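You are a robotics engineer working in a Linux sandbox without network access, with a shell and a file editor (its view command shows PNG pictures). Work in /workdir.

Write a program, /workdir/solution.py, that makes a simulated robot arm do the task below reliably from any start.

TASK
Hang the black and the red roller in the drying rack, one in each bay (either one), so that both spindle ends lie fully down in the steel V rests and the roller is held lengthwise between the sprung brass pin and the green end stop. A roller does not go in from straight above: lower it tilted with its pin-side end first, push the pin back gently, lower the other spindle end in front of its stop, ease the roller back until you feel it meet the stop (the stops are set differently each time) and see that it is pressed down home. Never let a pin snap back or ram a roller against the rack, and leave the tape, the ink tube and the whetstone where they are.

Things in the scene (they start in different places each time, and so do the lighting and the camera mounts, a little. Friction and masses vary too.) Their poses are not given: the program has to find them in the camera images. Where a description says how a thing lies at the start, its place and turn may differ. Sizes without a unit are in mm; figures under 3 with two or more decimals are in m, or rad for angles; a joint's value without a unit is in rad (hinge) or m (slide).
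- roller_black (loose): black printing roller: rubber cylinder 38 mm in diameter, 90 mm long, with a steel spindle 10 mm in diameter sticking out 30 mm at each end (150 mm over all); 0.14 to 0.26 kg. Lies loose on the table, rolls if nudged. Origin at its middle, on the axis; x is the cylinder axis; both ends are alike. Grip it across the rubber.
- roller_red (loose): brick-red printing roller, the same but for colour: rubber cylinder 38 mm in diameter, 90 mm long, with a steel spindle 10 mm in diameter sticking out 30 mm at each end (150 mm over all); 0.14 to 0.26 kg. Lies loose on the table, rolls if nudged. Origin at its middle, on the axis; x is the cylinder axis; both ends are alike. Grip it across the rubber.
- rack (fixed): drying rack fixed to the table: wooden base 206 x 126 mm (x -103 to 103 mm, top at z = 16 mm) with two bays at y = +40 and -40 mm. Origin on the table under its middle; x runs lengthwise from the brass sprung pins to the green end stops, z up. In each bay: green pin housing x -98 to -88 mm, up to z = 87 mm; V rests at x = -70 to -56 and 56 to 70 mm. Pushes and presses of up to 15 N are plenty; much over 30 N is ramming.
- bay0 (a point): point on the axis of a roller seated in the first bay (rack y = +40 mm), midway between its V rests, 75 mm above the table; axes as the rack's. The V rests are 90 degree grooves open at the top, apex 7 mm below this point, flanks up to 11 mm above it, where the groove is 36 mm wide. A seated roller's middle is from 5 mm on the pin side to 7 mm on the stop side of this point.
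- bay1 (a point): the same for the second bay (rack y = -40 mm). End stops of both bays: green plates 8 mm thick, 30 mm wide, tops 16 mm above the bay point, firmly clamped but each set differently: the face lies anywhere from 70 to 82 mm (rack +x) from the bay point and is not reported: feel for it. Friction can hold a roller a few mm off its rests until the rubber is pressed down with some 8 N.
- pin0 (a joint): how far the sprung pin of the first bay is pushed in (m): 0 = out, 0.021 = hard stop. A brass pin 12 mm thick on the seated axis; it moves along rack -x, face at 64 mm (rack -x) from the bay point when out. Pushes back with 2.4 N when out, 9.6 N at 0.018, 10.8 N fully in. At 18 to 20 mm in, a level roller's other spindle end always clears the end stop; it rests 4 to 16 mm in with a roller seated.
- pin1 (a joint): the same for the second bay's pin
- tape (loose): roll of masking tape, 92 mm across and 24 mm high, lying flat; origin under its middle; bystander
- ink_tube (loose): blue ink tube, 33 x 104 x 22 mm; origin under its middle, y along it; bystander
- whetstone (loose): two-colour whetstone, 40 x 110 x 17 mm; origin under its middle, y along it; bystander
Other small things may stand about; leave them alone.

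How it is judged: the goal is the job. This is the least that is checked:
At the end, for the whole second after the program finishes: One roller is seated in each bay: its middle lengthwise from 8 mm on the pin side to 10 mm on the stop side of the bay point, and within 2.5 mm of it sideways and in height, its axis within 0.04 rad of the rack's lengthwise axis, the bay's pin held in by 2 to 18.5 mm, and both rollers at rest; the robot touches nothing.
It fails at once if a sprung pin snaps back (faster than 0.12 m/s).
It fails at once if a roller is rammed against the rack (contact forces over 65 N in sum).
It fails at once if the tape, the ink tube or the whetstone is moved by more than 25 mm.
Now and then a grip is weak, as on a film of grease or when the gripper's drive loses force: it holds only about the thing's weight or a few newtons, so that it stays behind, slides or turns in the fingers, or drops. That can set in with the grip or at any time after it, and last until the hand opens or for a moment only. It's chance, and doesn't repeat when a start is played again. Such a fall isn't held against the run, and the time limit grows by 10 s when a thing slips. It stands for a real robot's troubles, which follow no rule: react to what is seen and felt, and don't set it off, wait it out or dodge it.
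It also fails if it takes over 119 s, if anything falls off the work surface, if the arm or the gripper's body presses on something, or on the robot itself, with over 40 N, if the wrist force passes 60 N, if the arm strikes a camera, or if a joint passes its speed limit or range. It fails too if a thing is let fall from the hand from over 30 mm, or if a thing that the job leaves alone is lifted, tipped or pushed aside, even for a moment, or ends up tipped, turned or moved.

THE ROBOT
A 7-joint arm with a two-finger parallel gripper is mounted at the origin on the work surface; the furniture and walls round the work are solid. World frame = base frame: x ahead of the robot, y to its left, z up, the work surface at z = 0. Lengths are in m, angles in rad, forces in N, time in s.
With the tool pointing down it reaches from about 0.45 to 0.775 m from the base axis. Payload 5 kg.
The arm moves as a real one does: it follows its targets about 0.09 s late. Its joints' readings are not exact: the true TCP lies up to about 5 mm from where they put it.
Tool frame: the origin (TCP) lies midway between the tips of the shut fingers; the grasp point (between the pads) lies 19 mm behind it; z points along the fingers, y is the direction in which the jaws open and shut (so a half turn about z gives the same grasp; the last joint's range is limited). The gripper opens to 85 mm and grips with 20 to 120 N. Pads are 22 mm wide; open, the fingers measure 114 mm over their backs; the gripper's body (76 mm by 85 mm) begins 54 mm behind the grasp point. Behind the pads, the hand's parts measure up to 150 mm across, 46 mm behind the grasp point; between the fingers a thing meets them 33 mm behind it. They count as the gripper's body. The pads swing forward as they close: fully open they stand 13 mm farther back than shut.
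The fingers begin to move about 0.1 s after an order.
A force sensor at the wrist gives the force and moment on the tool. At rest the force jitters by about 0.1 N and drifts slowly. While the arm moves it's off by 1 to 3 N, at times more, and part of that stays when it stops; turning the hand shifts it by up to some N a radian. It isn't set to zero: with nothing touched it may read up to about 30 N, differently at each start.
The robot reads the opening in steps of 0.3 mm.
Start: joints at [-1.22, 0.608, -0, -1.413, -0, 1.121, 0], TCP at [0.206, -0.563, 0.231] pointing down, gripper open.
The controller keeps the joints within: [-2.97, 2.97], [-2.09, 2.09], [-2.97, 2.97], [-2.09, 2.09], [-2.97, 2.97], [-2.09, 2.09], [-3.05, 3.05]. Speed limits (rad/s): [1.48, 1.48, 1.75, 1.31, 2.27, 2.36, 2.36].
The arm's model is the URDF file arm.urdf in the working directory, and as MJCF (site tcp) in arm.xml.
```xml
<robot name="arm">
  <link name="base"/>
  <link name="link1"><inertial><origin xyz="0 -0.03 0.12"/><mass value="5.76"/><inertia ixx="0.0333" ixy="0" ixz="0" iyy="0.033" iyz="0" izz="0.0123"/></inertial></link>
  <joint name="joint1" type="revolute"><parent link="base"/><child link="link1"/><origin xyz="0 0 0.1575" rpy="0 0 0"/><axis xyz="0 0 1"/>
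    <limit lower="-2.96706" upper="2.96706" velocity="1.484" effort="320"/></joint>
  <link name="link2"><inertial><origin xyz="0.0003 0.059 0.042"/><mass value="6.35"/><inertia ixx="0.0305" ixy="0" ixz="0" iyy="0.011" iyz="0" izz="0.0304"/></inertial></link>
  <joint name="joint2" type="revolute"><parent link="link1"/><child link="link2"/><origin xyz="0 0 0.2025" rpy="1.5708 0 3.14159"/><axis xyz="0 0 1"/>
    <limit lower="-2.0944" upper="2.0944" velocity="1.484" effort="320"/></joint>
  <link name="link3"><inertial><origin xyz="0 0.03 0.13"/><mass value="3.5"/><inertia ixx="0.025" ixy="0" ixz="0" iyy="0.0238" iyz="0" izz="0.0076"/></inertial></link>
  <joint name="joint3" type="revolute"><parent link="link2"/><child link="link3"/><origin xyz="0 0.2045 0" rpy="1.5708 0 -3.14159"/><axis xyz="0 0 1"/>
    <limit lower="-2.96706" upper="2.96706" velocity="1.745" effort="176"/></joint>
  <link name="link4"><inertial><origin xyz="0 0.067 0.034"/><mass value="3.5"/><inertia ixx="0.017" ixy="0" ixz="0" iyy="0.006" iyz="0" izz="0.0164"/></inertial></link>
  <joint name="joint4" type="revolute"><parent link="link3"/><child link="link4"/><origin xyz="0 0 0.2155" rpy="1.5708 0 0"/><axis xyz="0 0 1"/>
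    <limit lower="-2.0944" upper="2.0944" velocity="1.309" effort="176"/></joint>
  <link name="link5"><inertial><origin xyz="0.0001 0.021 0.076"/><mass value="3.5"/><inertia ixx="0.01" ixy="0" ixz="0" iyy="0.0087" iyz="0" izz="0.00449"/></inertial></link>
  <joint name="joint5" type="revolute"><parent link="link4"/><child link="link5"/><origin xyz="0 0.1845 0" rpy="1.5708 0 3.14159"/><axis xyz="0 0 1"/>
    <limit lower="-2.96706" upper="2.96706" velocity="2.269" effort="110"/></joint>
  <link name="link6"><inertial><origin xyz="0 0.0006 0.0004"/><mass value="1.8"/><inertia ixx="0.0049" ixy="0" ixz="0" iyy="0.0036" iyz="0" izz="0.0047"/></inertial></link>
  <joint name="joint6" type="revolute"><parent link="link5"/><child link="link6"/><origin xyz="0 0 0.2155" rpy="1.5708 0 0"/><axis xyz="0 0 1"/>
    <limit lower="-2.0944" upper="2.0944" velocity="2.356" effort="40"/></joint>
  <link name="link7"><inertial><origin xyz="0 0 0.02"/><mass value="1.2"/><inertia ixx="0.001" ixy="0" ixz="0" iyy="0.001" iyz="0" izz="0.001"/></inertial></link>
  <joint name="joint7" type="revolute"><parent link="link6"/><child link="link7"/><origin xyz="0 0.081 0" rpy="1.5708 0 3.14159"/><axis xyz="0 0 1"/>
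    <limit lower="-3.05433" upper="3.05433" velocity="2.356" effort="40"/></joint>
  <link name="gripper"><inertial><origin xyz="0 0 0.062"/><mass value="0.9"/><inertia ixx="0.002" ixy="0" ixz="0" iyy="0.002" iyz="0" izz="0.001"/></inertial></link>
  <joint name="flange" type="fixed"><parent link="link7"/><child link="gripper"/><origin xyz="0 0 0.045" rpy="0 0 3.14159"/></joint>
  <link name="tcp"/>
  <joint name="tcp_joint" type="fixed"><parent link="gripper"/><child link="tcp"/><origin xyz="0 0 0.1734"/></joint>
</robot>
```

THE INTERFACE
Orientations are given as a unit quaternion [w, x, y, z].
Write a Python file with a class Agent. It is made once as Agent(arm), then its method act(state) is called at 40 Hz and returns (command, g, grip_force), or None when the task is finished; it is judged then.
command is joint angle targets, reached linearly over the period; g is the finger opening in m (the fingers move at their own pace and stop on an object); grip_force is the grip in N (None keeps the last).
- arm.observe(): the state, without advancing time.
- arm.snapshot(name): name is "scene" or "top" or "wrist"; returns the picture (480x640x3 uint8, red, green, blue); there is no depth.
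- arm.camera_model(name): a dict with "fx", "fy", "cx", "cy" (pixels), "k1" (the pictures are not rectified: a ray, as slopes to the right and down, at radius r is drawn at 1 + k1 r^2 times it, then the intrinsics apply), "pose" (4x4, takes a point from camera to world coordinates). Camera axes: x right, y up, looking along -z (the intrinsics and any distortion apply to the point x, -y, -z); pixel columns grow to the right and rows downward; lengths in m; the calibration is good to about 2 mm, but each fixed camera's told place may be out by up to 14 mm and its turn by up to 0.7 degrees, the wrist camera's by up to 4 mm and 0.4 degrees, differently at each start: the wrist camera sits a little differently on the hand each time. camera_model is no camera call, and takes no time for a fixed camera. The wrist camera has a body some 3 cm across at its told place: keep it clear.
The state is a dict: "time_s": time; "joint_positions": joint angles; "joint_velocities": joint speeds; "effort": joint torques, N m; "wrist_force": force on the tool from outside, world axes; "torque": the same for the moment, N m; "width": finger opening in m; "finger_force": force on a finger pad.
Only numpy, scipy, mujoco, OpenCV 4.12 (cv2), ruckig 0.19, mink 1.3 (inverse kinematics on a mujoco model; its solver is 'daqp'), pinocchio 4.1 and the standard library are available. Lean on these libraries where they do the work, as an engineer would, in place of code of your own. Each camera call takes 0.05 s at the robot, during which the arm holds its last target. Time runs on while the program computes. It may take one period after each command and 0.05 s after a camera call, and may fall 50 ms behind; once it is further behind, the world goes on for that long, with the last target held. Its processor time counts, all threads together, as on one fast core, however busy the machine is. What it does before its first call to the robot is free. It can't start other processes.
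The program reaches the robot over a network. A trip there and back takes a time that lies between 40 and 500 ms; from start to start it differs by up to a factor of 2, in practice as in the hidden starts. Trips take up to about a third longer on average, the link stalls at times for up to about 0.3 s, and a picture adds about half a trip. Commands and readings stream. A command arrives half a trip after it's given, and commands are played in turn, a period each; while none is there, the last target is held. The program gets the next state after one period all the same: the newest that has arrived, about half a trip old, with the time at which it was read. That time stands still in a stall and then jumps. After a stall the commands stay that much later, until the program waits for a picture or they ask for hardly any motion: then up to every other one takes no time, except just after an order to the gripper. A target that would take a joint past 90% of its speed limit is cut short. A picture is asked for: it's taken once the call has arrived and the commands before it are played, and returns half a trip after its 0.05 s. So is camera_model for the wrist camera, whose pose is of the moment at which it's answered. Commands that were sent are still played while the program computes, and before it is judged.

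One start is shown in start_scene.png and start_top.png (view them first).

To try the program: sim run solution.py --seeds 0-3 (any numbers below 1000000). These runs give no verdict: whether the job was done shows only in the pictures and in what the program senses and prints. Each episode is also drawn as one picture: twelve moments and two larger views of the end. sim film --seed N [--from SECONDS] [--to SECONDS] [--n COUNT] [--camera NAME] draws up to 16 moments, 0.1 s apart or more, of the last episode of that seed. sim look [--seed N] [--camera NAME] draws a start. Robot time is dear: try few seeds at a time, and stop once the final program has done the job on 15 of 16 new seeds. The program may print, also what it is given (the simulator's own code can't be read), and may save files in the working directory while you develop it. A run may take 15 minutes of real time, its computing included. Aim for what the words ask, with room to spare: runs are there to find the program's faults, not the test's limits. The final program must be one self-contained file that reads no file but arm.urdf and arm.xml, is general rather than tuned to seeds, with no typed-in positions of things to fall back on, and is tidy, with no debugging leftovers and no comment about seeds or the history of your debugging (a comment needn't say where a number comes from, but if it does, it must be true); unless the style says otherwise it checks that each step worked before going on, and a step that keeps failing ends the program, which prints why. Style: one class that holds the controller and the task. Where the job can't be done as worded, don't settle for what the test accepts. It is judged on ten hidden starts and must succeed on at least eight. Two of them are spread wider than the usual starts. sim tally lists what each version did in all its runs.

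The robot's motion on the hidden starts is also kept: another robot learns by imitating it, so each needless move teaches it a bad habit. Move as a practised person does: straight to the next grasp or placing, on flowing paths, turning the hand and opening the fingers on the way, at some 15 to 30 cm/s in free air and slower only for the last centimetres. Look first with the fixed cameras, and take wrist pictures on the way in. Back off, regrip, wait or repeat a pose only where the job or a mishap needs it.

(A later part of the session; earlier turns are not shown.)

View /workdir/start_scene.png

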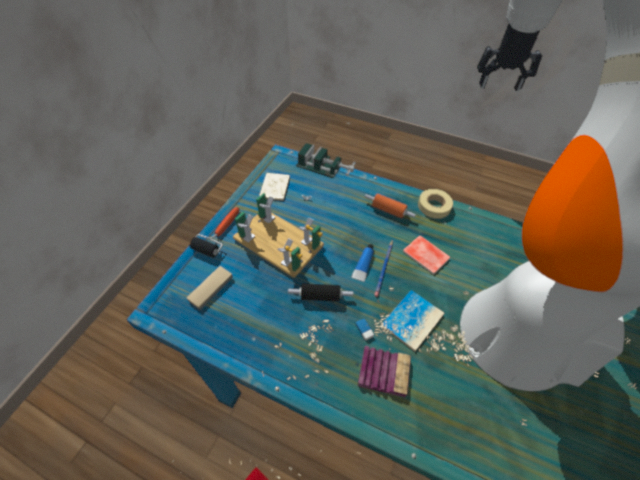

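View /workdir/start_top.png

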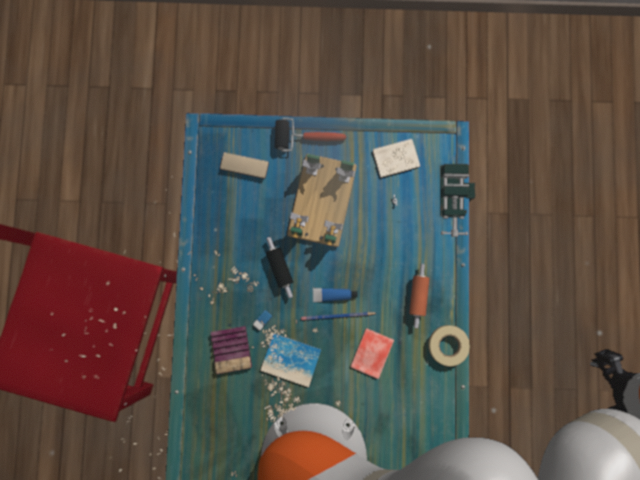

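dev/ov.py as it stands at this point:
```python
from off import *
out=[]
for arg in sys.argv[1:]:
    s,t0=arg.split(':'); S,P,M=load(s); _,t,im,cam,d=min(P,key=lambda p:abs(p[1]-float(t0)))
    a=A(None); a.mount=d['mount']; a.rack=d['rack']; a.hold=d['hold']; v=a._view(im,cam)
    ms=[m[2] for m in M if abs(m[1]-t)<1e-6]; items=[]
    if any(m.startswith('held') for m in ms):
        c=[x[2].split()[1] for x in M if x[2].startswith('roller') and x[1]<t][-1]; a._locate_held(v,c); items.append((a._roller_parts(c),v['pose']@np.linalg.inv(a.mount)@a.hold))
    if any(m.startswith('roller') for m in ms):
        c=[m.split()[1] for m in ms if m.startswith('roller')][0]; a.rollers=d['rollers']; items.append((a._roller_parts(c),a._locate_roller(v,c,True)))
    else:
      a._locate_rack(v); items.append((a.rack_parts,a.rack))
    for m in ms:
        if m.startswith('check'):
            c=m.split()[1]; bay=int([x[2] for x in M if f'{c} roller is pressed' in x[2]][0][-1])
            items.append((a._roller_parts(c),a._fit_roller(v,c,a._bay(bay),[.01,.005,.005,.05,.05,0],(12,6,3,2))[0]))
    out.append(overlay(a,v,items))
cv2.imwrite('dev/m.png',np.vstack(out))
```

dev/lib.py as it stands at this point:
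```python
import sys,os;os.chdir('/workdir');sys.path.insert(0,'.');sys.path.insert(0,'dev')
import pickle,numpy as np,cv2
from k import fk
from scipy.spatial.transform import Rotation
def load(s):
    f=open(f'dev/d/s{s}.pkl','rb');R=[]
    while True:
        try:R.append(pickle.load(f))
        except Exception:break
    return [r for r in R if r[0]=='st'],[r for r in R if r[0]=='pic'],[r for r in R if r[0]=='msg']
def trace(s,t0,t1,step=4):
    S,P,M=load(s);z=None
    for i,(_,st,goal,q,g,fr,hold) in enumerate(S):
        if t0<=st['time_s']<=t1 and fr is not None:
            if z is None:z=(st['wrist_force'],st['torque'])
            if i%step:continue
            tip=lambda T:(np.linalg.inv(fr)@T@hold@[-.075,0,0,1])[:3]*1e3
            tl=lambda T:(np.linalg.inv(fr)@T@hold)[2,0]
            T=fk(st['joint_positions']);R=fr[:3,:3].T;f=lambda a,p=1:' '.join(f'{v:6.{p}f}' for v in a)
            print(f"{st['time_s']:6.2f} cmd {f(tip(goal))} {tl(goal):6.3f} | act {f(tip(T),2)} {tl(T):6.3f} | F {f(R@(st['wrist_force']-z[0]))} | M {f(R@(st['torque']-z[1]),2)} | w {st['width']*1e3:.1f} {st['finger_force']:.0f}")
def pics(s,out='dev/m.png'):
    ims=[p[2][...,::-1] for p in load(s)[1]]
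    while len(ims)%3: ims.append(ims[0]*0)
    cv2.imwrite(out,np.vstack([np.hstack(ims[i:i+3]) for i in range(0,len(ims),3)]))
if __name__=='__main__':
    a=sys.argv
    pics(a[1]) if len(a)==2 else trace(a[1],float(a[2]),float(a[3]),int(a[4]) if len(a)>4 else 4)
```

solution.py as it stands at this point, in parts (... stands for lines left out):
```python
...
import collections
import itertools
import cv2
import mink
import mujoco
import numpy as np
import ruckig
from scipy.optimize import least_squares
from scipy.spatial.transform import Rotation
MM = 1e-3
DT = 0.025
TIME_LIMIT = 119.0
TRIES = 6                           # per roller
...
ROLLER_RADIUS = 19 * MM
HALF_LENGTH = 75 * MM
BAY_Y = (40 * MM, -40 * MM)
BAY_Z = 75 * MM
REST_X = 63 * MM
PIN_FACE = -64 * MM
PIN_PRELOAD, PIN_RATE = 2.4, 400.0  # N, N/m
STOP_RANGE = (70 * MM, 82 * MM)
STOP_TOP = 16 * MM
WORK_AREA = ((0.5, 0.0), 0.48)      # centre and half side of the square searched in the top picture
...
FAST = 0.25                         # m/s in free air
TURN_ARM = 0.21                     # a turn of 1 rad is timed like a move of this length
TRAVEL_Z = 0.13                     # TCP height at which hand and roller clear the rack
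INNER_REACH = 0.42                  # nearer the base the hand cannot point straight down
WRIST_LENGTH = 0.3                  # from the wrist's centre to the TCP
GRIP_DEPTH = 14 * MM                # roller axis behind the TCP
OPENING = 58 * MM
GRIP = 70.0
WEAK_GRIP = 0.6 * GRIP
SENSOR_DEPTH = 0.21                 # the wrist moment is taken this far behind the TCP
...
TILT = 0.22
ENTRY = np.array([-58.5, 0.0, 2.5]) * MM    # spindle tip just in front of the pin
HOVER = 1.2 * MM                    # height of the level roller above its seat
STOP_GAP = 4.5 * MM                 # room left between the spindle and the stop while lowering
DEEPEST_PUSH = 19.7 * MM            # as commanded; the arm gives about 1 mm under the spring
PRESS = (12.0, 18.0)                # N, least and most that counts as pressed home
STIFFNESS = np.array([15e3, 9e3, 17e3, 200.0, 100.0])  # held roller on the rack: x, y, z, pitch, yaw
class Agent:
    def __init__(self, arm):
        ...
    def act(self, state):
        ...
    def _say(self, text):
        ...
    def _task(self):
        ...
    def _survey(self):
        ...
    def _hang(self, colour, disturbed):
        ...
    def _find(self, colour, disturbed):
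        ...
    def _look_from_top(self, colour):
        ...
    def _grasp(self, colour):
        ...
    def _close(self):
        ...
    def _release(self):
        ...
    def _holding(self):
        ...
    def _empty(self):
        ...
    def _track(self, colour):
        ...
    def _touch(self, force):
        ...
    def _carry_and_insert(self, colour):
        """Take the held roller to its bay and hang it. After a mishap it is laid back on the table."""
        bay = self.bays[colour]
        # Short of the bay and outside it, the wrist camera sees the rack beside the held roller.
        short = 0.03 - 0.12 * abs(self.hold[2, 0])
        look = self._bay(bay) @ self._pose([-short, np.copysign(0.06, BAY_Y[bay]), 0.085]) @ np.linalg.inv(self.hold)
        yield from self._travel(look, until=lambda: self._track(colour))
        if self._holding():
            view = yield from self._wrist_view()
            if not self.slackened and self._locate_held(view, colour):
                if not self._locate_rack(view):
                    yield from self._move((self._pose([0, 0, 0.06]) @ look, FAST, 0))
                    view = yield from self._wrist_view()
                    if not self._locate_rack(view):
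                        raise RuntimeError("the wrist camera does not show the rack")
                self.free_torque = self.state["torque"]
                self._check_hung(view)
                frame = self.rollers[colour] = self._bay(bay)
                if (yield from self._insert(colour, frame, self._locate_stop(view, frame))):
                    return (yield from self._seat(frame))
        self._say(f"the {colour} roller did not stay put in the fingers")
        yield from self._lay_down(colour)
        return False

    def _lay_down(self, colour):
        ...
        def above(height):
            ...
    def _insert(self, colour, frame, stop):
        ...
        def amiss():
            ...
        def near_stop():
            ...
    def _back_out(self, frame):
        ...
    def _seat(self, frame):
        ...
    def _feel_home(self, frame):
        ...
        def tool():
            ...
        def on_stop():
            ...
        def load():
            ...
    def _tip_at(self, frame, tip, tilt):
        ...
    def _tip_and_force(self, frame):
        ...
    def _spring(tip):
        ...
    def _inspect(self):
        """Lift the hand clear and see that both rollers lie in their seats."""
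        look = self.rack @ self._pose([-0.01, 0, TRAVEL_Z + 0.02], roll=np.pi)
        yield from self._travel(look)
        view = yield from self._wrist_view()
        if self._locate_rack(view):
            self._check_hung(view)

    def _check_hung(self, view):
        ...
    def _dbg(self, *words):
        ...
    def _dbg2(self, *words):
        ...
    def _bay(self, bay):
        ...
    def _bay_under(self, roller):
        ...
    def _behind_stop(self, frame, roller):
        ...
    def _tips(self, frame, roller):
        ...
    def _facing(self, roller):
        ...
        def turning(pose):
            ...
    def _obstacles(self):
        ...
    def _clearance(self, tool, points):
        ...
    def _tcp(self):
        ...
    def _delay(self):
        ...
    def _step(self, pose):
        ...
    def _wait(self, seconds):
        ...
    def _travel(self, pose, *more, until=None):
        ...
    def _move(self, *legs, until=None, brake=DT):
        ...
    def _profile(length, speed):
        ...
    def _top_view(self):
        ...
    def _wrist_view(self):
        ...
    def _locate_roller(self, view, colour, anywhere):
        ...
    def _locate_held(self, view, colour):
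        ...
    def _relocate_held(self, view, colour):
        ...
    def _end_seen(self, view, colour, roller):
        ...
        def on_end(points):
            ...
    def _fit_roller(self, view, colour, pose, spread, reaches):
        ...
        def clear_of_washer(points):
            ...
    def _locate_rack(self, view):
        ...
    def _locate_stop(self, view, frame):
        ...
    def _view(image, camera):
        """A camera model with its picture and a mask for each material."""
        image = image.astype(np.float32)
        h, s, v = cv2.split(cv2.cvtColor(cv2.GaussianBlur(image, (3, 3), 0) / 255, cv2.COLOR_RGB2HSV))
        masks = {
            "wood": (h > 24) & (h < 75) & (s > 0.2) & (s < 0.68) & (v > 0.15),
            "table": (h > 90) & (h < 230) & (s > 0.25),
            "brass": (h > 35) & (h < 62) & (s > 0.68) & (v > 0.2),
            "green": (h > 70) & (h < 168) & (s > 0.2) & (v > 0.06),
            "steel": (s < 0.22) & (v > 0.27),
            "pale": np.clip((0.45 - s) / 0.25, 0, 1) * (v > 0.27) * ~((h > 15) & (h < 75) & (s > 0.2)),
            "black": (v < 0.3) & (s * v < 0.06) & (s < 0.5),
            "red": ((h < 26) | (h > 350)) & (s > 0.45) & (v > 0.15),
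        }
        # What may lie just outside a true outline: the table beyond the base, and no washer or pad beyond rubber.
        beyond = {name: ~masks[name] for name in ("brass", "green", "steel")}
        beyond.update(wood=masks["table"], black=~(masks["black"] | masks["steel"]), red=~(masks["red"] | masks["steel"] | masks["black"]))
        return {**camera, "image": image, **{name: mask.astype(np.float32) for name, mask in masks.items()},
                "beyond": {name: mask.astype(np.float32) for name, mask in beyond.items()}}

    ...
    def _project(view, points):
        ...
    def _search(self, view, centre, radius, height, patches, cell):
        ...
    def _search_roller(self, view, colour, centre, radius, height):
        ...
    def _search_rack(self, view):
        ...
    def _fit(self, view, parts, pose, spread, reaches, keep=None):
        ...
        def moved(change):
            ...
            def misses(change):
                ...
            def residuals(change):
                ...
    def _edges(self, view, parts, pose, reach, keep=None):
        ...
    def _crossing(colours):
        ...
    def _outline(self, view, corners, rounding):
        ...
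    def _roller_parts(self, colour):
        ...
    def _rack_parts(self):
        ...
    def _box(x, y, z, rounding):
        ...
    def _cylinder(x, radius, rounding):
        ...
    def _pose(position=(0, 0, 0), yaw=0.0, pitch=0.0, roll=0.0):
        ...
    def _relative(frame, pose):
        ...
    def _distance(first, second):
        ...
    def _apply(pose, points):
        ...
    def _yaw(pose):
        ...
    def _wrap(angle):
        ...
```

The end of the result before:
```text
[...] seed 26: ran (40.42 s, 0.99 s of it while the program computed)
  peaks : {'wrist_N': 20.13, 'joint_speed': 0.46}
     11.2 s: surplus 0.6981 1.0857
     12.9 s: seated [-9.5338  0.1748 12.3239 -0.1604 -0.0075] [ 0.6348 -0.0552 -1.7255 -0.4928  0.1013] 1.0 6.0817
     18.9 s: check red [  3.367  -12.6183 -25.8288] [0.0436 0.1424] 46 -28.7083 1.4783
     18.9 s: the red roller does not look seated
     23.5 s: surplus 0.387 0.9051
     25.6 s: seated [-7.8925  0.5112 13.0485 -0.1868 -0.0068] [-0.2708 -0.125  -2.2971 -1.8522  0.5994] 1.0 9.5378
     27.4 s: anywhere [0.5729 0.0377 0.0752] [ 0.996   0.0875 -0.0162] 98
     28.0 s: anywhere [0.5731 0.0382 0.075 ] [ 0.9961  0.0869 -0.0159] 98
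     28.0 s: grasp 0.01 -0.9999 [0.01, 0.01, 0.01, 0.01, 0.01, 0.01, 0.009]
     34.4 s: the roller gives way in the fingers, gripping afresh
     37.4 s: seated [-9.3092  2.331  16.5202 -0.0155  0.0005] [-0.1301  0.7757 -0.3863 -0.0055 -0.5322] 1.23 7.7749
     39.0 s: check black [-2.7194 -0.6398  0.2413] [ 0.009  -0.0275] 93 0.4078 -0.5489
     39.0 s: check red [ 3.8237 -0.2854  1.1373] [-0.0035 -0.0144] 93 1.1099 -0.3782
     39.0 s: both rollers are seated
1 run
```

```bash
cd /workdir && cat dev/last.txt | cut -c1-200; cat dev/off.py; python3 dev/ov.py 26:18.9; python3 dev/lib.py 26 29 37.5 6
```

View /workdir/dev/m.png

```text
seed 26: ran (40.42 s, 0.99 s of it while the program computed)
  peaks (forces smoothed over 0.04 s; joint_speed as a share of its limit): {'wrist_N': 20.13, 'joint_speed': 0.46}
  printed:
    LOG 220846033_3144
      3.0 s: roller red [ 0.3821 -0.2278  0.0194] 115 [ 0.368 -0.22   0.019]
      3.0 s: grasp 0.01 -1.0 [0.01, 0.01, 0.01, 0.01, 0.01, 0.01, 0.01]
      6.9 s: held [ 0.3847  0.8916 -2.2147] [ 0.0007 -0.0024] 95 free [ 0.3806  0.8467 -2.1008] [ 0.0028 -0.012 ] 96
      6.9 s: rack [565.498   78.4549  -1.3383] [0.0002 0.0065 0.088 ] 270 was [566.6126  82.1659   0.    ] 0.081
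      6.9 s: stop 78.489 26 [(70.0, 0), (73.8, 5), (78.5, 25), (78.5, 26), (78.5, 25)]
     11.2 s: surplus 0.6981 1.0857
     12.9 s: seated [-9.5338  0.1748 12.3239 -0.1604 -0.0075] [ 0.6348 -0.0552 -1.7255 -0.4928  0.1013] 1.0 6.0817
     12.9 s: the red roller is pressed home in bay 1
     15.6 s: roller black [0.4004 0.2825 0.0192] 108 [0.4021 0.2842 0.019 ]
     15.6 s: grasp 0.01 -1.0 [0.01, 0.01, 0.01, 0.01, 0.01, 0.01, 0.01]
     18.9 s: held [-0.1997  0.0302 -2.2144] [-0.0005 -0.0028] 83 free [-0.1781 -0.0763 -1.8961] [ 0.0033 -0.0189] 83
     18.9 s: rack [566.0885  77.8035  -0.3722] [-0.0035  0.0047  0.0878] 326 was [565.498   78.4549  -1.3383] 0.088
     18.9 s: check red [  3.367  -12.6183 -25.8288] [0.0436 0.1424] 46 -28.7083 1.4783
     18.9 s: the red roller does not look seated
     18.9 s: stop 71.9413 30 [(71.9, 30), (72.0, 30), (72.0, 30), (79.0, 0), (82.0, 0)]
     23.5 s: surplus 0.387 0.9051
     25.6 s: seated [-7.8925  0.5112 13.0485 -0.1868 -0.0068] [-0.2708 -0.125  -2.2971 -1.8522  0.5994] 1.0 9.5378
     25.6 s: the black roller is pressed home in bay 0
     27.4 s: roller red [0.5482 0.0362 0.0199] 31 [0.5695 0.0386 0.0736]
     27.4 s: anywhere [0.5729 0.0377 0.0752] [ 0.996   0.0875 -0.0162] 98
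     28.0 s: roller red [0.5484 0.0369 0.0196] 31 [0.5729 0.0377 0.0752]
     28.0 s: anywhere [0.5731 0.0382 0.075 ] [ 0.9961  0.0869 -0.0159] 98
     28.0 s: grasp 0.01 -0.9999 [0.01, 0.01, 0.01, 0.01, 0.01, 0.01, 0.009]
     34.4 s: the roller gives way in the fingers, gripping afresh
     37.4 s: seated [-9.3092  2.331  16.5202 -0.0155  0.0005] [-0.1301  0.7757 -0.3863 -0.0055 -0.5322] 1.23 7.7749
     37.4 s: the red roller is pressed home in bay 1
     39.0 s: rack [565.451   78.0847  -0.5787] [-0.0024  0.005   0.0859] 209 was [566.0885  77.8035  -0.3722] 0.0878
     39.0 s: check black [-2.7194 -0.6398  0.2413] [ 0.009  -0.0275] 93 0.4078 -0.5489
     39.0 s: check red [ 3.8237 -0.2854  1.1373] [-0.0035 -0.0144] 93 1.1099 -0.3782
     39.0 s: both rollers are seated
seed 26 drawn, picture: /workdir/pics/film_37_26.png
1 run
from lib import *
import importlib,time,solution
from solution import *
np.set_printoptions(precision=4,suppress=True,linewidth=200)
class A(Agent):
    def _dbg(s,*w): print('  ',*w)
def overlay(a,view,items,im=None,k=2):
    big=cv2.resize(view['image'].astype(np.uint8)[...,::-1],None,fx=k,fy=k,interpolation=cv2.INTER_CUBIC)
    for parts,T in items:
        for m,c,r in parts:
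            for p in a._outline(view,a._apply(T,c),r)[1]: cv2.circle(big,tuple(int(v) for v in (p+.5)*k),1,(255,0,255),-1)
        P,F,N=a._edges(view,parts,T,2)
        for p in F: cv2.circle(big,tuple(int(v) for v in (p+.5)*k),1,(0,255,0),-1)
    return big
if __name__=='__main__':
    S,P,M=load(sys.argv[1]); out=[]
    for n,bay,col in ((2,1,'black'),(4,0,'red')):
        _,t,im,cam,d=P[n]; a=A(None); a.mount=d['mount']; a.rack=d['rack']; a.hold=d['hold']; a.rack_seen=n>2
        t=time.process_time(); v=a._view(im,cam); print(a._locate_rack(v),a._locate_held(v,col),a._locate_stop(v,a._bay(bay)),time.process_time()-t)
        if n>2: a.hung={'black'};a.bays={'black':1};a.state={'time_s':0};a._check_hung(v)
        out.append(overlay(a,v,[(a.rack_parts,a.rack),(a._roller_parts(col),cam['pose']@np.linalg.inv(a.mount)@a.hold)]))
    cv2.imwrite('dev/m.png',np.vstack(out))
   held [-0.1997  0.0302 -2.2144] [-0.0005 -0.0028] 83 free [-0.1781 -0.0763 -1.8961] [ 0.0033 -0.0189] 83
   rack [566.0879  77.8039  -0.37  ] [-0.0034  0.0047  0.0878] 326 was [565.498   78.4549  -1.3383] 0.08801570514851456
 29.10 cmd  -71.7  -80.5   34.2 -0.014 | act -72.18 -80.64  56.00 -0.013 | F   -0.1   -1.1    1.1 | M   0.00   0.01  -0.02 | w 58.1 0
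 29.23 cmd  -71.7  -80.5   33.9 -0.014 | act -71.70 -80.54  43.22 -0.014 | F   -1.1   -1.8    0.8 | M  -0.00   0.03  -0.01 | w 58.1 0
 29.40 cmd  -71.8  -80.5   31.0 -0.014 | act -71.86 -80.49  34.65 -0.014 | F   -1.7   -0.9    0.3 | M  -0.00   0.05  -0.03 | w 58.1 0
 29.55 cmd  -71.8  -80.4   26.6 -0.014 | act -71.74 -80.46  33.88 -0.014 | F   -1.2   -1.0    1.1 | M  -0.00   0.03  -0.02 | w 58.1 0
 29.71 cmd  -71.9  -80.4   22.2 -0.014 | act -71.72 -80.47  31.15 -0.014 | F   -0.9   -0.5    1.4 | M   0.00   0.04  -0.02 | w 58.1 0
 29.75 cmd  -71.9  -80.4   17.7 -0.014 | act -71.74 -80.46  30.01 -0.014 | F   -0.9   -0.6    1.0 | M   0.01   0.03  -0.02 | w 58.1 0
 30.01 cmd  -72.0  -80.3   13.3 -0.014 | act -71.89 -80.41  23.79 -0.014 | F   -1.5   -0.7    0.6 | M   0.01   0.03  -0.02 | w 58.1 0
 30.15 cmd  -72.0  -80.3    8.9 -0.014 | act -71.81 -80.39  23.00 -0.014 | F   -1.6   -1.2    1.3 | M   0.00   0.03  -0.02 | w 58.1 0
 30.30 cmd  -72.1  -80.2    4.4 -0.014 | act -71.88 -80.35  18.95 -0.014 | F   -1.3   -0.3    1.4 | M  -0.00   0.04  -0.02 | w 58.1 0
 30.46 cmd  -72.1  -80.2    0.4 -0.014 | act -71.97 -80.34  14.26 -0.014 | F   -0.4   -0.5    1.8 | M  -0.01   0.05  -0.01 | w 58.1 0
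 30.61 cmd  -72.1  -80.2   -0.9 -0.014 | act -72.01 -80.31   9.83 -0.014 | F   -1.5   -1.2    1.0 | M  -0.01   0.04  -0.02 | w 58.1 0
 30.76 cmd  -71.9  -80.3    1.1 -0.011 | act -71.83 -80.33   7.39 -0.011 | F   -1.2   -0.8    1.2 | M   0.00   0.05  -0.03 | w 58.1 0
 30.89 cmd  -71.9  -80.3    1.1 -0.011 | act -71.87 -80.27   3.59 -0.011 | F   -2.0   -0.8    0.5 | M   0.01   0.03  -0.03 | w 58.1 0
 31.05 cmd  -71.9  -80.3    1.1 -0.011 | act -71.91 -80.24   1.28 -0.011 | F   -1.4   -0.8    0.9 | M   0.00   0.03  -0.02 | w 58.1 0
 31.21 cmd  -71.9  -80.3    1.1 -0.011 | act -71.91 -80.28   1.11 -0.011 | F   -1.3   -1.2    0.6 | M   0.01   0.02  -0.01 | w 41.1 0
 31.36 cmd  -71.9  -80.2    1.1 -0.011 | act -71.85 -79.68   1.31 -0.011 | F   -3.4    6.3    8.7 | M   1.61   0.48  -0.11 | w 36.0 69
 31.51 cmd  -71.9  -80.1    1.0 -0.011 | act -71.80 -79.70   1.21 -0.011 | F   -0.6    5.3   -0.5 | M   1.31  -0.16   0.01 | w 36.7 38
 31.63 cmd  -71.9  -80.0    0.8 -0.011 | act -71.83 -79.74   1.12 -0.011 | F   -0.3    5.7    0.8 | M   1.45  -0.12   0.02 | w 37.4 17
 31.81 cmd  -71.9  -79.9    0.7 -0.011 | act -71.80 -79.65   1.02 -0.011 | F   -1.1    4.0    3.0 | M   1.08   0.04   0.03 | w 37.4 17
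 31.96 cmd  -71.8  -79.8    0.5 -0.011 | act -71.82 -79.66   0.85 -0.011 | F   -0.9    3.3    2.8 | M   0.88   0.05   0.03 | w 37.4 17
 32.11 cmd  -71.8  -79.7    0.4 -0.011 | act -71.80 -79.61   0.71 -0.011 | F   -1.0    2.1    2.8 | M   0.69   0.04   0.03 | w 37.4 17
 32.26 cmd  -71.8  -79.7    0.2 -0.011 | act -71.79 -79.60   0.57 -0.011 | F   -1.1    1.6    2.5 | M   0.54   0.05   0.03 | w 37.4 17
 32.41 cmd  -71.8  -79.7    0.1 -0.011 | act -71.80 -79.57   0.42 -0.011 | F   -1.0    1.1    2.8 | M   0.41   0.04   0.03 | w 37.4 17
 32.55 cmd  -71.8  -79.6   -0.1 -0.011 | act -71.81 -79.59   0.25 -0.011 | F   -1.2    0.5    3.0 | M   0.32   0.05   0.01 | w 37.4 17
 32.70 cmd  -71.8  -79.6   -0.2 -0.011 | act -71.79 -79.53   0.11 -0.011 | F   -1.3    0.3    2.9 | M   0.25   0.05   0.02 | w 37.4 17
 32.86 cmd  -71.8  -79.6   -0.4 -0.011 | act -71.77 -79.54  -0.04 -0.011 | F   -1.3    0.1    3.0 | M   0.20   0.05   0.01 | w 37.4 17
 33.00 cmd  -71.8  -79.6   -0.6 -0.011 | act -71.77 -79.56  -0.19 -0.011 | F   -1.2   -0.1    3.0 | M   0.15   0.06   0.02 | w 37.4 17
 33.16 cmd  -71.8  -79.6   -0.7 -0.011 | act -71.79 -79.53  -0.36 -0.011 | F   -1.2   -0.2    3.1 | M   0.11   0.06   0.02 | w 37.4 17
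 33.31 cmd  -71.8  -79.6   -0.9 -0.011 | act -71.79 -79.53  -0.52 -0.011 | F   -1.1   -0.5    3.0 | M   0.10   0.05   0.03 | w 37.4 17
 33.46 cmd  -71.8  -79.6   -1.0 -0.011 | act -71.78 -79.53  -0.65 -0.011 | F   -1.0   -0.6    2.9 | M   0.08   0.05   0.02 | w 37.4 17
 33.61 cmd  -71.8  -79.6   -1.2 -0.011 | act -71.79 -79.54  -0.84 -0.011 | F   -0.8   -0.6    2.8 | M   0.07   0.05   0.03 | w 37.4 17
 33.75 cmd  -71.8  -79.6   -1.3 -0.011 | act -71.77 -79.55  -0.96 -0.011 | F   -0.9   -0.8    3.0 | M   0.06   0.05   0.03 | w 37.4 17
 33.91 cmd  -71.8  -79.6   -1.5 -0.011 | act -71.77 -79.52  -1.12 -0.011 | F   -0.9   -1.0    2.9 | M   0.06   0.05   0.03 | w 37.4 17
 34.06 cmd  -71.8  -79.6   -1.6 -0.012 | act -71.76 -79.55  -1.29 -0.011 | F   -0.8   -1.0    2.8 | M   0.05   0.03   0.03 | w 37.4 17
 34.19 cmd  -71.8  -79.6   -1.8 -0.012 | act -71.74 -79.54  -1.39 -0.011 | F   -0.9   -0.9    2.9 | M   0.05   0.04   0.03 | w 37.4 17
 34.36 cmd  -71.8  -79.6   -1.9 -0.012 | act -71.75 -79.54  -1.58 -0.011 | F   -0.9   -1.0    2.8 | M   0.04   0.05   0.03 | w 37.4 17
 34.51 cmd  -71.8  -79.6   -1.9 -0.012 | act -71.74 -79.55  -1.72 -0.011 | F   -0.8   -0.9    2.8 | M   0.04   0.05   0.03 | w 37.4 17
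 34.66 cmd  -71.8  -79.6   -1.7 -0.012 | act -71.75 -79.52  -1.85 -0.011 | F   -0.9   -1.0    2.8 | M   0.04   0.04   0.03 | w 37.4 17
 34.80 cmd  -71.9  -80.0    0.1 -0.011 | act -71.79 -79.57  -1.90 -0.012 | F   -0.9   -1.1    1.4 | M  -0.00   0.05  -0.01 | w 55.4 0
 34.96 cmd  -71.9  -80.3    1.1 -0.011 | act -71.85 -79.68  -1.57 -0.012 | F   -0.9   -0.8    0.8 | M  -0.00   0.04  -0.01 | w 58.1 0
 35.11 cmd  -71.9  -80.3    1.1 -0.011 | act -71.85 -80.04   0.20 -0.011 | F   -1.1   -1.6    1.3 | M  -0.00   0.04  -0.01 | w 58.1 0
 35.26 cmd  -71.9  -80.3    1.1 -0.011 | act -71.87 -80.23   1.08 -0.011 | F   -1.4   -1.0    0.9 | M   0.01   0.03  -0.02 | w 58.1 0
 35.41 cmd  -71.9  -80.3    1.1 -0.011 | act -71.91 -80.25   1.10 -0.011 | F   -1.2   -1.0    0.8 | M   0.00   0.03  -0.01 | w 58.1 0
 35.56 cmd  -71.9  -80.3    1.1 -0.011 | act -71.90 -80.27   1.11 -0.011 | F   -1.3   -1.0    0.8 | M  -0.00   0.03  -0.01 | w 58.1 0
 35.70 cmd  -71.9  -80.3    1.1 -0.011 | act -71.90 -80.26   1.12 -0.011 | F   -1.1   -1.1    0.9 | M  -0.00   0.04  -0.01 | w 58.1 0
 35.85 cmd  -71.9  -80.3    1.1 -0.011 | act -71.88 -80.25   1.11 -0.011 | F   -1.1   -1.0    0.9 | M   0.01   0.04  -0.01 | w 58.1 0
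 36.00 cmd  -71.9  -80.3    1.1 -0.011 | act -71.90 -80.26   1.11 -0.011 | F   -1.2   -1.0    0.7 | M   0.00   0.03  -0.01 | w 52.0 0
 36.15 cmd  -71.9  -80.3    1.1 -0.011 | act -71.85 -79.71   1.30 -0.011 | F   -3.2    6.9    8.8 | M   1.70   0.47  -0.14 | w 36.0 69
 36.31 cmd  -71.9  -80.2    1.0 -0.011 | act -71.86 -79.69   1.29 -0.011 | F   -3.2    6.6    8.5 | M   1.61   0.46  -0.15 | w 36.0 69
 36.45 cmd  -71.9  -80.0    0.9 -0.011 | act -71.86 -79.68   1.30 -0.011 | F   -3.1    6.5    8.5 | M   1.61   0.46  -0.15 | w 36.0 69
 36.60 cmd  -71.9  -79.9    0.9 -0.011 | act -71.83 -79.59   1.27 -0.011 | F   -3.9    5.9   10.8 | M   1.50   0.61  -0.13 | w 36.0 69
 36.75 cmd  -71.9  -79.7    0.8 -0.011 | act -71.81 -79.52   1.23 -0.011 | F   -4.2    4.9   13.1 | M   1.26   0.70  -0.06 | w 36.0 69
 36.91 cmd  -71.9  -79.6    0.8 -0.011 | act -71.80 -79.45   1.20 -0.011 | F   -4.8    3.7   15.3 | M   1.01   0.80  -0.03 | w 36.0 70
 37.06 cmd  -72.0  -79.5    0.7 -0.011 | act -71.81 -79.42   1.17 -0.011 | F   -5.0    2.5   16.8 | M   0.78   0.85  -0.02 | w 36.0 70
 37.21 cmd  -72.0  -79.5    0.7 -0.011 | act -71.81 -79.40   1.16 -0.011 | F   -4.9    1.6   17.4 | M   0.57   0.85  -0.03 | w 36.0 70
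 37.36 cmd  -72.0  -79.4    0.7 -0.011 | act -71.80 -79.39   1.16 -0.011 | F   -4.9    1.0   17.3 | M   0.43   0.81  -0.02 | w 36.0 70
```

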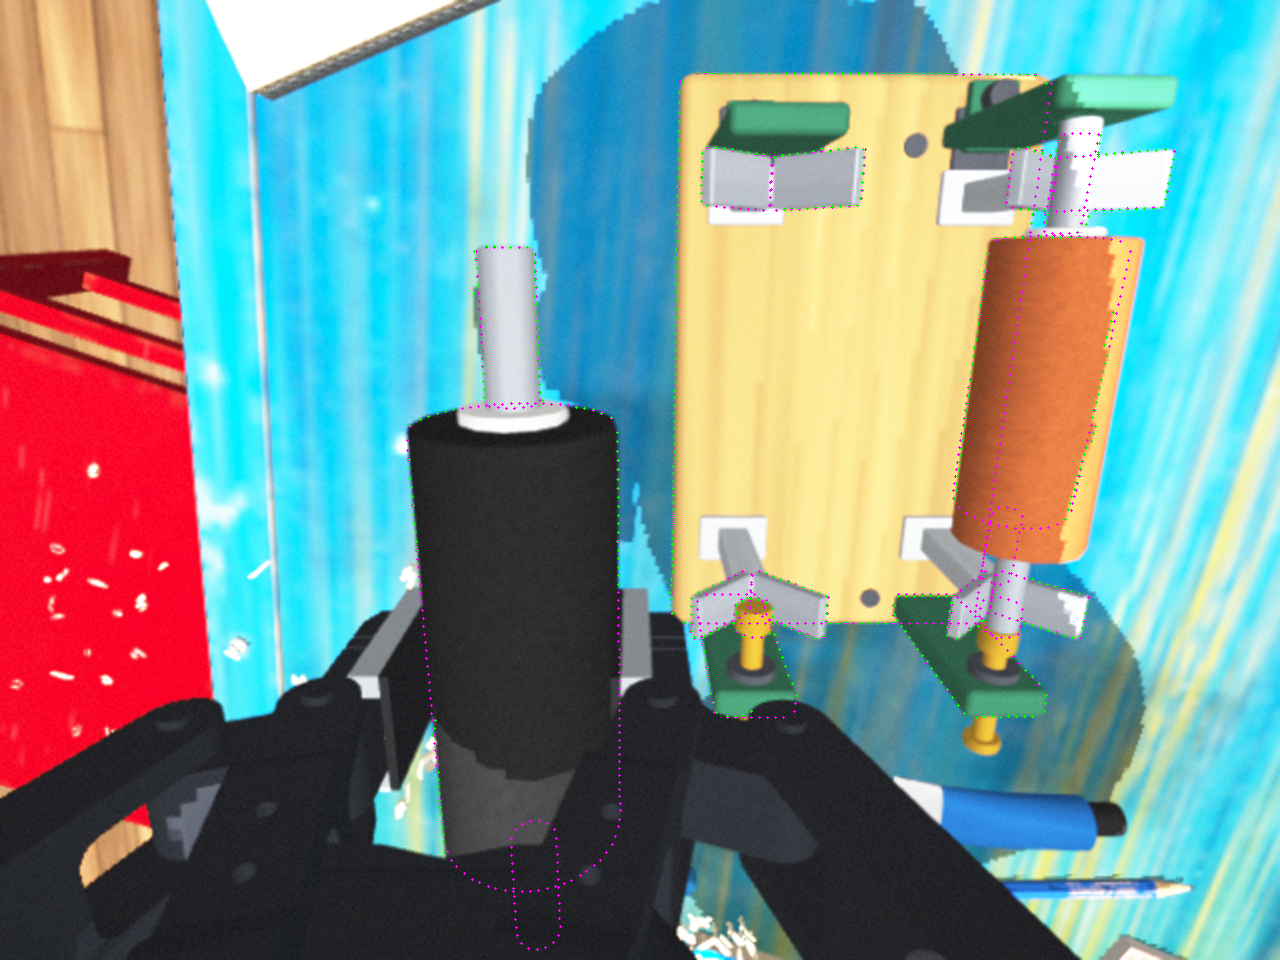

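```bash
cd /workdir && python3 - <<'P'
import sys;sys.path.insert(0,'dev')
from off import *
S,P,M=load(26); im=min(P,key=lambda p:abs(p[1]-18.9))[2]
hsv=cv2.cvtColor(cv2.GaussianBlur(im.astype(np.float32),(3,3),0)/255,cv2.COLOR_RGB2HSV)
for x,y in [(560,130),(565,130),(567,150),(555,200),(548,240),(540,265),(530,180),(500,180),(400,150),(380,250),(440,100),(376,305)]: print(x,y,im[y,x],hsv[y,x].round(2))
# wood hue/sat, clipped, over all wrist pictures of the rack
for s in range(6,30):
  S,P,M=load(s)
  for m in M:
    if m[2].startswith('stop'):
      _,t,im,cam,d=min(P,key=lambda p:abs(p[1]-m[1])); a=A(None)
      hsv=cv2.cvtColor(cv2.GaussianBlur(im.astype(np.float32),(3,3),0)/255,cv2.COLOR_RGB2HSV)
      g=np.array([[x,y,.016] for x in np.linspace(-.03,.03,8) for y in np.linspace(-.05,.05,8)])
      px=a._project(cam,a._apply(d['rack'],g)).astype(int); px=px[(px>0).all(1)&(px[:,0]<640)&(px[:,1]<480)]
      v=hsv[px[:,1],px[:,0]]; v=v[(v[:,0]>24)&(v[:,0]<75)]
      print(s,np.percentile(v,[5,95],axis=0).T.round(2).tolist()); break
P
```

```text
560 130 [255 224 127] [44.89  0.51  1.  ]
565 130 [255 208 116] [40.37  0.54  1.  ]
567 150 [107 226 252] [190.81   0.5    0.95]
555 200 [255 197 112] [34.45  0.54  1.  ]
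548 240 [254 186 106] [30.56  0.5   0.98]
540 265 [255 205 116] [38.57  0.55  1.  ]
530 180 [231 124  69] [20.64  0.7   0.91]
500 180 [164  84  49] [18.72  0.71  0.64]
400 150 [252 232 148] [48.16  0.41  0.99]
380 250 [248 222 138] [45.71  0.44  0.97]
440 100 [249 224 141] [46.52  0.43  0.98]
376 305 [161 121  42] [40.5   0.74  0.64]
6 [[43.76, 53.39], [0.34, 0.45], [0.97, 0.98]]
7 [[32.82, 51.74], [0.39, 0.59], [0.71, 1.0]]
8 [[46.8, 50.32], [0.41, 0.46], [0.99, 1.0]]
9 [[33.57, 43.37], [0.46, 0.56], [0.9, 0.96]]
10 [[33.87, 35.88], [0.48, 0.58], [0.76, 0.89]]
11 [[36.22, 51.24], [0.35, 0.52], [0.96, 1.0]]
12 [[32.79, 50.83], [0.33, 0.53], [0.68, 1.0]]
13 [[33.61, 52.84], [0.37, 0.57], [0.68, 1.0]]
14 [[32.93, 34.8], [0.53, 0.55], [0.64, 0.73]]
15 [[33.92, 53.45], [0.31, 0.53], [0.75, 0.99]]
16 [[46.74, 51.35], [0.41, 0.48], [0.98, 0.99]]
17 [[48.01, 52.61], [0.4, 0.47], [0.99, 1.0]]
18 [[40.24, 54.29], [0.36, 0.51], [0.79, 1.0]]
19 [[31.02, 50.11], [0.37, 0.56], [0.63, 1.0]]
20 [[33.38, 48.54], [0.42, 0.55], [0.55, 0.99]]
21 [[31.35, 52.53], [0.32, 0.56], [0.68, 1.0]]
22 [[46.8, 52.37], [0.35, 0.43], [0.98, 0.99]]
23 [[41.17, 52.03], [0.42, 0.5], [0.8, 1.0]]
24 [[49.49, 58.68], [0.34, 0.44], [0.96, 0.97]]
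25 [[31.19, 54.31], [0.29, 0.56], [0.73, 1.0]]
26 [[45.76, 51.77], [0.38, 0.47], [0.98, 0.99]]
27 [[33.58, 52.07], [0.35, 0.55], [0.71, 1.0]]
28 [[48.98, 52.51], [0.34, 0.4], [0.98, 1.0]]
29 [[31.6, 52.31], [0.34, 0.56], [0.67, 1.0]]
```

```bash
cd /workdir && cp solution.py dev/old_sol.py && python3 - <<'P'
s=open('solution.py').read()
def rep(a,b):
    global s
    assert s.count(a)==1,(s.count(a),a)
    s=s.replace(a,b)
rep('''            "red": ((h < 26) | (h > 350)) & (s > 0.45) & (v > 0.15),
''','''            "red": ((h < 26) | (h > 350)) & (s > 0.45) & (v > 0.15) | overexposed_red,
''')
rep('''        masks = {
            "wood"''','''        overexposed_red = (h < 46) & (s > 0.49) & (s < 0.68) & (v > 0.97)
        masks = {
            "wood"''')
rep("""                self._check_hung(view)
                frame =""","""                frame =""")
open('solution.py','w').write(s)
P
cat > dev/reg.py <<'P'
from off import *
import old_sol,solution
def mk(mod):
    class A(mod.Agent):
        out=[]
        def _dbg(s,*w): s.out.append(w)
        def _say(s,w): s.out.append(('say',w))
    return A
for s in sys.argv[1:]:
    S,P,M=load(s)
    for _,t,im,cam,d in P[1:]:
        ms=[m[2] for m in M if abs(m[1]-t)<1e-6]; res=[]
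        for mod in (old_sol,solution):
            a=mk(mod)(None); a.out=[]; a.mount=d['mount'].copy(); a.rack=d['rack']; a.hold=d['hold']; a.rollers=d['rollers']; v=a._view(im,cam); r=[]
            if any(m.startswith('roller red') for m in ms):
                T=a._locate_roller(v,'red',False); r.append(('roller',(a.out[-1][2]*1e3).round(1).tolist(),a.out[-1][3]))
            if any(m.startswith('held') for m in ms):
                c=[x[2].split()[1] for x in M if x[2].startswith('roller') and x[1]<t][-1]; a._locate_held(v,c)
                if c=='red': r.append(('held',a.out[-1][1].round(1).tolist(),a.out[-1][3]))
            if any(m.startswith('check red') for m in ms):
                a._locate_rack(v); a.hung={'red'}; a.bays={'red':int([x[2] for x in M if 'red roller is pressed' in x[2]][0][-1])}; a._check_hung(v)
                o=[o for o in a.out if o[0]=='check'][0]; r.append(('check',o[2].round(1).tolist(),o[4]))
            res.append(r)
        if res[0]!=res[1]: print(s,round(t,1),res[0],'->',res[1])
P
python3 dev/reg.py $(seq 6 29); cat dev/toptest.py; python3 dev/toptest.py 2>&1 | tail -45
```

```text
6 3.3 [('roller', [493.8, -251.7, 20.1], 111)] -> [('roller', [493.8, -251.7, 20.1], 112)]
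8 3.1 [('roller', [366.2, -253.1, 19.2], 99)] -> [('roller', [366.2, -253.0, 19.2], 102)]
8 20.2 [('check', [-0.1, -1.2, 1.7], 83)] -> [('check', [-0.1, -1.2, 1.7], 82)]
8 29.0 [('check', [0.1, -1.1, 1.1], 93)] -> [('check', [0.1, -1.1, 1.3], 94)]
12 18.4 [('roller', [432.2, 199.5, 20.0], 102)] -> [('roller', [432.2, 199.5, 20.0], 101)]
15 3.1 [('roller', [446.5, -257.3, 20.1], 89)] -> [('roller', [446.4, -257.3, 20.2], 95)]
15 20.6 [('check', [-0.5, -0.3, 1.3], 103)] -> [('check', [-0.5, -0.3, 1.2], 105)]
17 31.3 [('check', [0.2, -1.0, 1.4], 90)] -> [('check', [0.2, -1.0, 1.4], 89)]
18 20.6 [('check', [-0.3, -0.4, 1.2], 92)] -> [('check', [-0.3, -0.3, 1.4], 106)]
19 3.7 [('roller', [497.2, -224.7, 18.5], 90)] -> [('roller', [497.2, -224.7, 18.7], 95)]
19 21.4 [('check', [0.7, -0.4, 2.5], 93)] -> [('check', [0.7, -0.5, 2.4], 94)]
20 21.7 [('check', [0.9, -0.3, 1.6], 63)] -> [('check', [0.8, -0.4, 1.5], 106)]
20 32.8 [('check', [-0.1, -0.8, 2.3], 56)] -> [('check', [-0.1, -0.8, 2.1], 91)]
23 27.6 [('check', [-4.9, -1.3, 1.1], 57)] -> [('check', [-4.9, -1.2, 0.3], 82)]
26 18.9 [('check', [3.4, -12.6, -25.8], 46)] -> [('check', [3.6, -0.3, 1.4], 110)]
import sys,os;os.chdir('/workdir');sys.path.insert(0,'.')
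from solution import *; import pickle,time
A=Agent(None); cam=pickle.load(open('dev/d/p0.pkl','rb'))['top'][1]
ims=[]
for s in range(4,46):
    im=cv2.imread(f'pics/look_{s}.png'); t=time.process_time(); v=A._view(im[...,::-1],cam)
    R,rs=A._search_rack(v); o=f'{s} rack {R[:2,3].round(3)} {A._yaw(R):.2f} {rs:.2f}'
    L=[(R,.103)]
    for c in('black','red'):
        T,sc=A._search_roller(v,c,(.5,0),.48,.019); L.append((T,.075))
        v2=dict(v); m=v[c].copy(); cv2.circle(m,tuple(A._project(v,T[:3,3]).astype(int).tolist()),25,0,-1); v2[c]=m
        T2,s2=A._search_roller(v2,c,(.5,0),.48,.019);o+=str(T2[:2,3].round(2))
        P=A._apply(np.linalg.inv(T)@R,np.array([(x,y,0) for x in(-.098,-.07,-.056,.056,.07,.09) for y in(-.061,.061)]))
        cl=np.hypot(np.maximum(abs(P[:,0])-.02,0),P[:,1]).min()
        o+=f' | {c} r={np.hypot(*T[:2,3]):.3f} {sc:.2f} next {s2:.2f} clr {cl:.3f}'
    print(o,round(time.process_time()-t,2))
    for T,h in L:
        p=A._project(v,A._apply(T,np.array([[-h,0,0],[h,0,0]]))).astype(int); cv2.line(im,tuple(p[0].tolist()),tuple(p[1].tolist()),(0,255,0),1)
    ims.append(im[90:390,160:490])
cv2.imwrite('dev/t.png',np.vstack([np.hstack(ims[i:i+6]) for i in range(0,42,6)]))
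4 rack [0.57  0.025] -0.10 1.32[0.51 0.16] | black r=0.518 1.33 next 0.77 clr 0.239[0.76 0.03] | red r=0.536 1.65 next 0.96 clr 0.061 0.13
5 rack [0.555 0.02 ] -0.10 1.34[ 0.14 -0.21] | black r=0.483 1.43 next 0.88 clr 0.107[0.77 0.02] | red r=0.524 1.49 next 0.94 clr 0.145 0.13
6 rack [ 0.595 -0.025] 0.00 1.33[ 0.62 -0.29] | black r=0.522 1.49 next 0.79 clr 0.085[0.79 0.01] | red r=0.563 1.53 next 0.87 clr 0.125 0.12
7 rack [0.59 0.01] -0.10 1.30[ 0.63 -0.27] | black r=0.529 1.31 next 0.81 clr 0.098[0.8  0.04] | red r=0.493 1.45 next 0.94 clr 0.106 0.12
8 rack [ 0.51  -0.045] 0.10 1.37[ 0.16 -0.21] | black r=0.515 1.39 next 0.80 clr 0.195[0.77 0.02] | red r=0.449 1.35 next 0.95 clr 0.104 0.12
9 rack [ 0.61 -0.01] 0.00 1.32[0.55 0.33] | black r=0.570 1.45 next 0.76 clr 0.087[ 0.78 -0.01] | red r=0.556 1.37 next 0.91 clr 0.194 0.12
10 rack [0.585 0.035] -0.10 1.27[0.12 0.14] | black r=0.554 1.14 next 0.92 clr 0.101[0.78 0.04] | red r=0.514 1.30 next 0.91 clr 0.157 0.12
11 rack [ 0.475 -0.035] -0.21 1.38[ 0.48 -0.31] | black r=0.438 1.48 next 0.77 clr 0.220[0.76 0.01] | red r=0.461 1.54 next 0.94 clr 0.090 0.12
12 rack [0.595 0.   ] -0.21 1.34[ 0.49 -0.29] | black r=0.574 1.21 next 0.78 clr 0.091[0.78 0.01] | red r=0.506 1.49 next 0.89 clr 0.140 0.12
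13 rack [0.605 0.015] -0.10 1.37[ 0.16 -0.24] | black r=0.525 1.55 next 0.94 clr 0.143[0.8  0.01] | red r=0.545 1.45 next 0.89 clr 0.094 0.12
14 rack [ 0.56 -0.03] 0.21 1.38[ 0.26 -0.05] | black r=0.506 1.32 next 0.89 clr 0.289[0.76 0.02] | red r=0.449 1.47 next 0.93 clr 0.084 0.12
15 rack [0.59  0.055] -0.21 1.41[ 0.18 -0.24] | black r=0.576 1.53 next 0.83 clr 0.066[0.78 0.01] | red r=0.532 1.46 next 0.95 clr 0.250 0.12
16 rack [0.625 0.   ] 0.00 1.37[ 0.51 -0.31] | black r=0.485 1.37 next 0.77 clr 0.071[0.78 0.  ] | red r=0.660 1.58 next 0.93 clr 0.227 0.12
17 rack [0.53 0.07] 0.00 1.44[0.45 0.35] | black r=0.468 1.49 next 0.76 clr 0.116[0.8  0.02] | red r=0.515 1.53 next 0.94 clr 0.225 0.12
18 rack [ 0.545 -0.05 ] -0.21 1.37[0.4  0.33] | black r=0.538 1.57 next 0.78 clr 0.129[0.78 0.  ] | red r=0.480 1.54 next 0.90 clr 0.142 0.12
19 rack [0.58 0.06] -0.21 1.44[ 0.15 -0.22] | black r=0.541 1.44 next 0.91 clr 0.068[0.78 0.02] | red r=0.553 1.35 next 0.91 clr 0.197 0.12
20 rack [ 0.55 -0.01] 0.00 1.35[0.11 0.14] | black r=0.552 1.46 next 0.86 clr 0.117[0.78 0.03] | red r=0.530 1.05 next 0.92 clr 0.169 0.12
21 rack [0.555 0.095] -0.21 1.45[ 0.1 -0.2] | black r=0.573 1.38 next 0.79 clr 0.075[0.76 0.02] | red r=0.487 1.36 next 0.88 clr 0.298 0.12
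22 rack [0.545 0.04 ] 0.00 1.45[ 0.18 -0.22] | black r=0.493 1.44 next 0.78 clr 0.061[0.76 0.  ] | red r=0.433 1.36 next 0.90 clr 0.167 0.12
23 rack [0.575 0.1  ] -0.21 1.46[0.76 0.1 ] | black r=0.504 1.20 next 0.82 clr 0.293[0.78 0.02] | red r=0.616 1.60 next 1.02 clr 0.112 0.12
24 rack [0.615 0.01 ] 0.00 1.38[ 0.52 -0.32] | black r=0.559 1.52 next 0.79 clr 0.065[0.8 0. ] | red r=0.540 1.54 next 0.96 clr 0.060 0.12
25 rack [0.55  0.055] -0.10 1.39[ 0.34 -0.28] | black r=0.491 1.41 next 0.82 clr 0.154[0.79 0.02] | red r=0.567 1.29 next 0.88 clr 0.156 0.12
26 rack [0.575 0.1  ] 0.10 1.44[ 0.31 -0.22] | black r=0.510 1.51 next 0.87 clr 0.151[0.77 0.02] | red r=0.447 1.36 next 0.92 clr 0.250 0.12
27 rack [0.595 0.045] -0.10 1.45[0.12 0.03] | black r=0.490 1.54 next 1.09 clr 0.150[0.79 0.02] | red r=0.630 1.46 next 0.91 clr 0.151 0.12
28 rack [0.53  0.155] -0.21 1.34[0.82 0.03] | black r=0.447 1.30 next 0.77 clr 0.171[0.78 0.04] | red r=0.485 1.38 next 0.92 clr 0.087 0.12
29 rack [0.56  0.005] 0.00 1.36[0.5  0.34] | black r=0.539 1.63 next 0.78 clr 0.156[0.76 0.01] | red r=0.582 1.48 next 0.91 clr 0.160 0.12
30 rack [ 0.56 -0.03] 0.00 1.38[ 0.51 -0.31] | black r=0.487 1.45 next 0.78 clr 0.142[0.79 0.  ] | red r=0.507 1.31 next 0.88 clr 0.067 0.12
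31 rack [ 0.55 -0.01] 0.00 1.26[ 0.5  -0.29] | black r=0.524 1.26 next 0.77 clr 0.081[0.78 0.02] | red r=0.544 1.38 next 0.90 clr 0.231 0.11
32 rack [ 0.54  -0.045] -0.10 1.39[ 0.11 -0.2 ] | black r=0.476 1.41 next 0.83 clr 0.138[0.77 0.02] | red r=0.498 1.49 next 0.92 clr 0.082 0.12
33 rack [0.57  0.035] -0.10 1.46[ 0.48 -0.32] | black r=0.492 1.40 next 0.79 clr 0.156[0.76 0.  ] | red r=0.418 1.28 next 0.90 clr 0.078 0.12
34 rack [0.62  0.055] 0.10 1.44[ 0.1  -0.23] | black r=0.628 1.38 next 0.81 clr 0.153[0.8  0.02] | red r=0.548 1.20 next 0.90 clr 0.113 0.12
35 rack [0.54  0.035] 0.21 1.35[0.41 0.35] | black r=0.531 1.45 next 0.76 clr 0.085[0.78 0.02] | red r=0.508 1.26 next 0.83 clr 0.064 0.13
36 rack [0.545 0.035] 0.00 1.48[0.4  0.33] | black r=0.530 1.48 next 0.77 clr 0.136[0.76 0.  ] | red r=0.465 1.30 next 0.94 clr 0.084 0.13
37 rack [0.565 0.08 ] 0.10 1.47[ 0.48 -0.31] | black r=0.435 1.47 next 0.78 clr 0.244[0.77 0.  ] | red r=0.574 1.62 next 0.91 clr 0.091 0.13
38 rack [ 0.6  -0.03] 0.00 1.39[ 0.49 -0.32] | black r=0.488 1.46 next 0.77 clr 0.174[0.77 0.  ] | red r=0.442 1.36 next 0.92 clr 0.152 0.12
39 rack [ 0.555 -0.055] 0.00 1.35[ 0.52 -0.32] | black r=0.512 1.48 next 0.77 clr 0.207[0.79 0.  ] | red r=0.528 1.61 next 0.94 clr 0.103 0.13
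40 rack [0.58 0.03] -0.21 1.45[0.54 0.2 ] | black r=0.573 1.67 next 0.78 clr 0.072[ 0.78 -0.01] | red r=0.489 1.29 next 0.91 clr 0.259 0.13
41 rack [0.59 0.01] 0.00 1.18[0.8  0.07] | black r=0.521 1.51 next 0.80 clr 0.103[0.76 0.01] | red r=0.414 1.22 next 0.87 clr 0.121 0.13
42 rack [0.575 0.02 ] 0.00 1.31[ 0.48 -0.3 ] | black r=0.505 1.41 next 0.77 clr 0.112[0.76 0.01] | red r=0.557 1.23 next 0.90 clr 0.197 0.13
43 rack [ 0.575 -0.05 ] 0.21 1.38[ 0.18 -0.2 ] | black r=0.520 1.38 next 0.80 clr 0.147[0.79 0.02] | red r=0.518 1.41 next 0.97 clr 0.273 0.13
44 rack [ 0.625 -0.045] 0.21 1.44[ 0.5  -0.32] | black r=0.497 1.21 next 0.77 clr 0.081[0.78 0.  ] | red r=0.530 1.63 next 0.96 clr 0.186 0.13
45 rack [0.6  0.02] 0.10 1.36[ 0.36 -0.3 ] | black r=0.599 1.49 next 0.78 clr 0.133[0.76 0.02] | red r=0.477 1.52 next 0.94 clr 0.208 0.13
```

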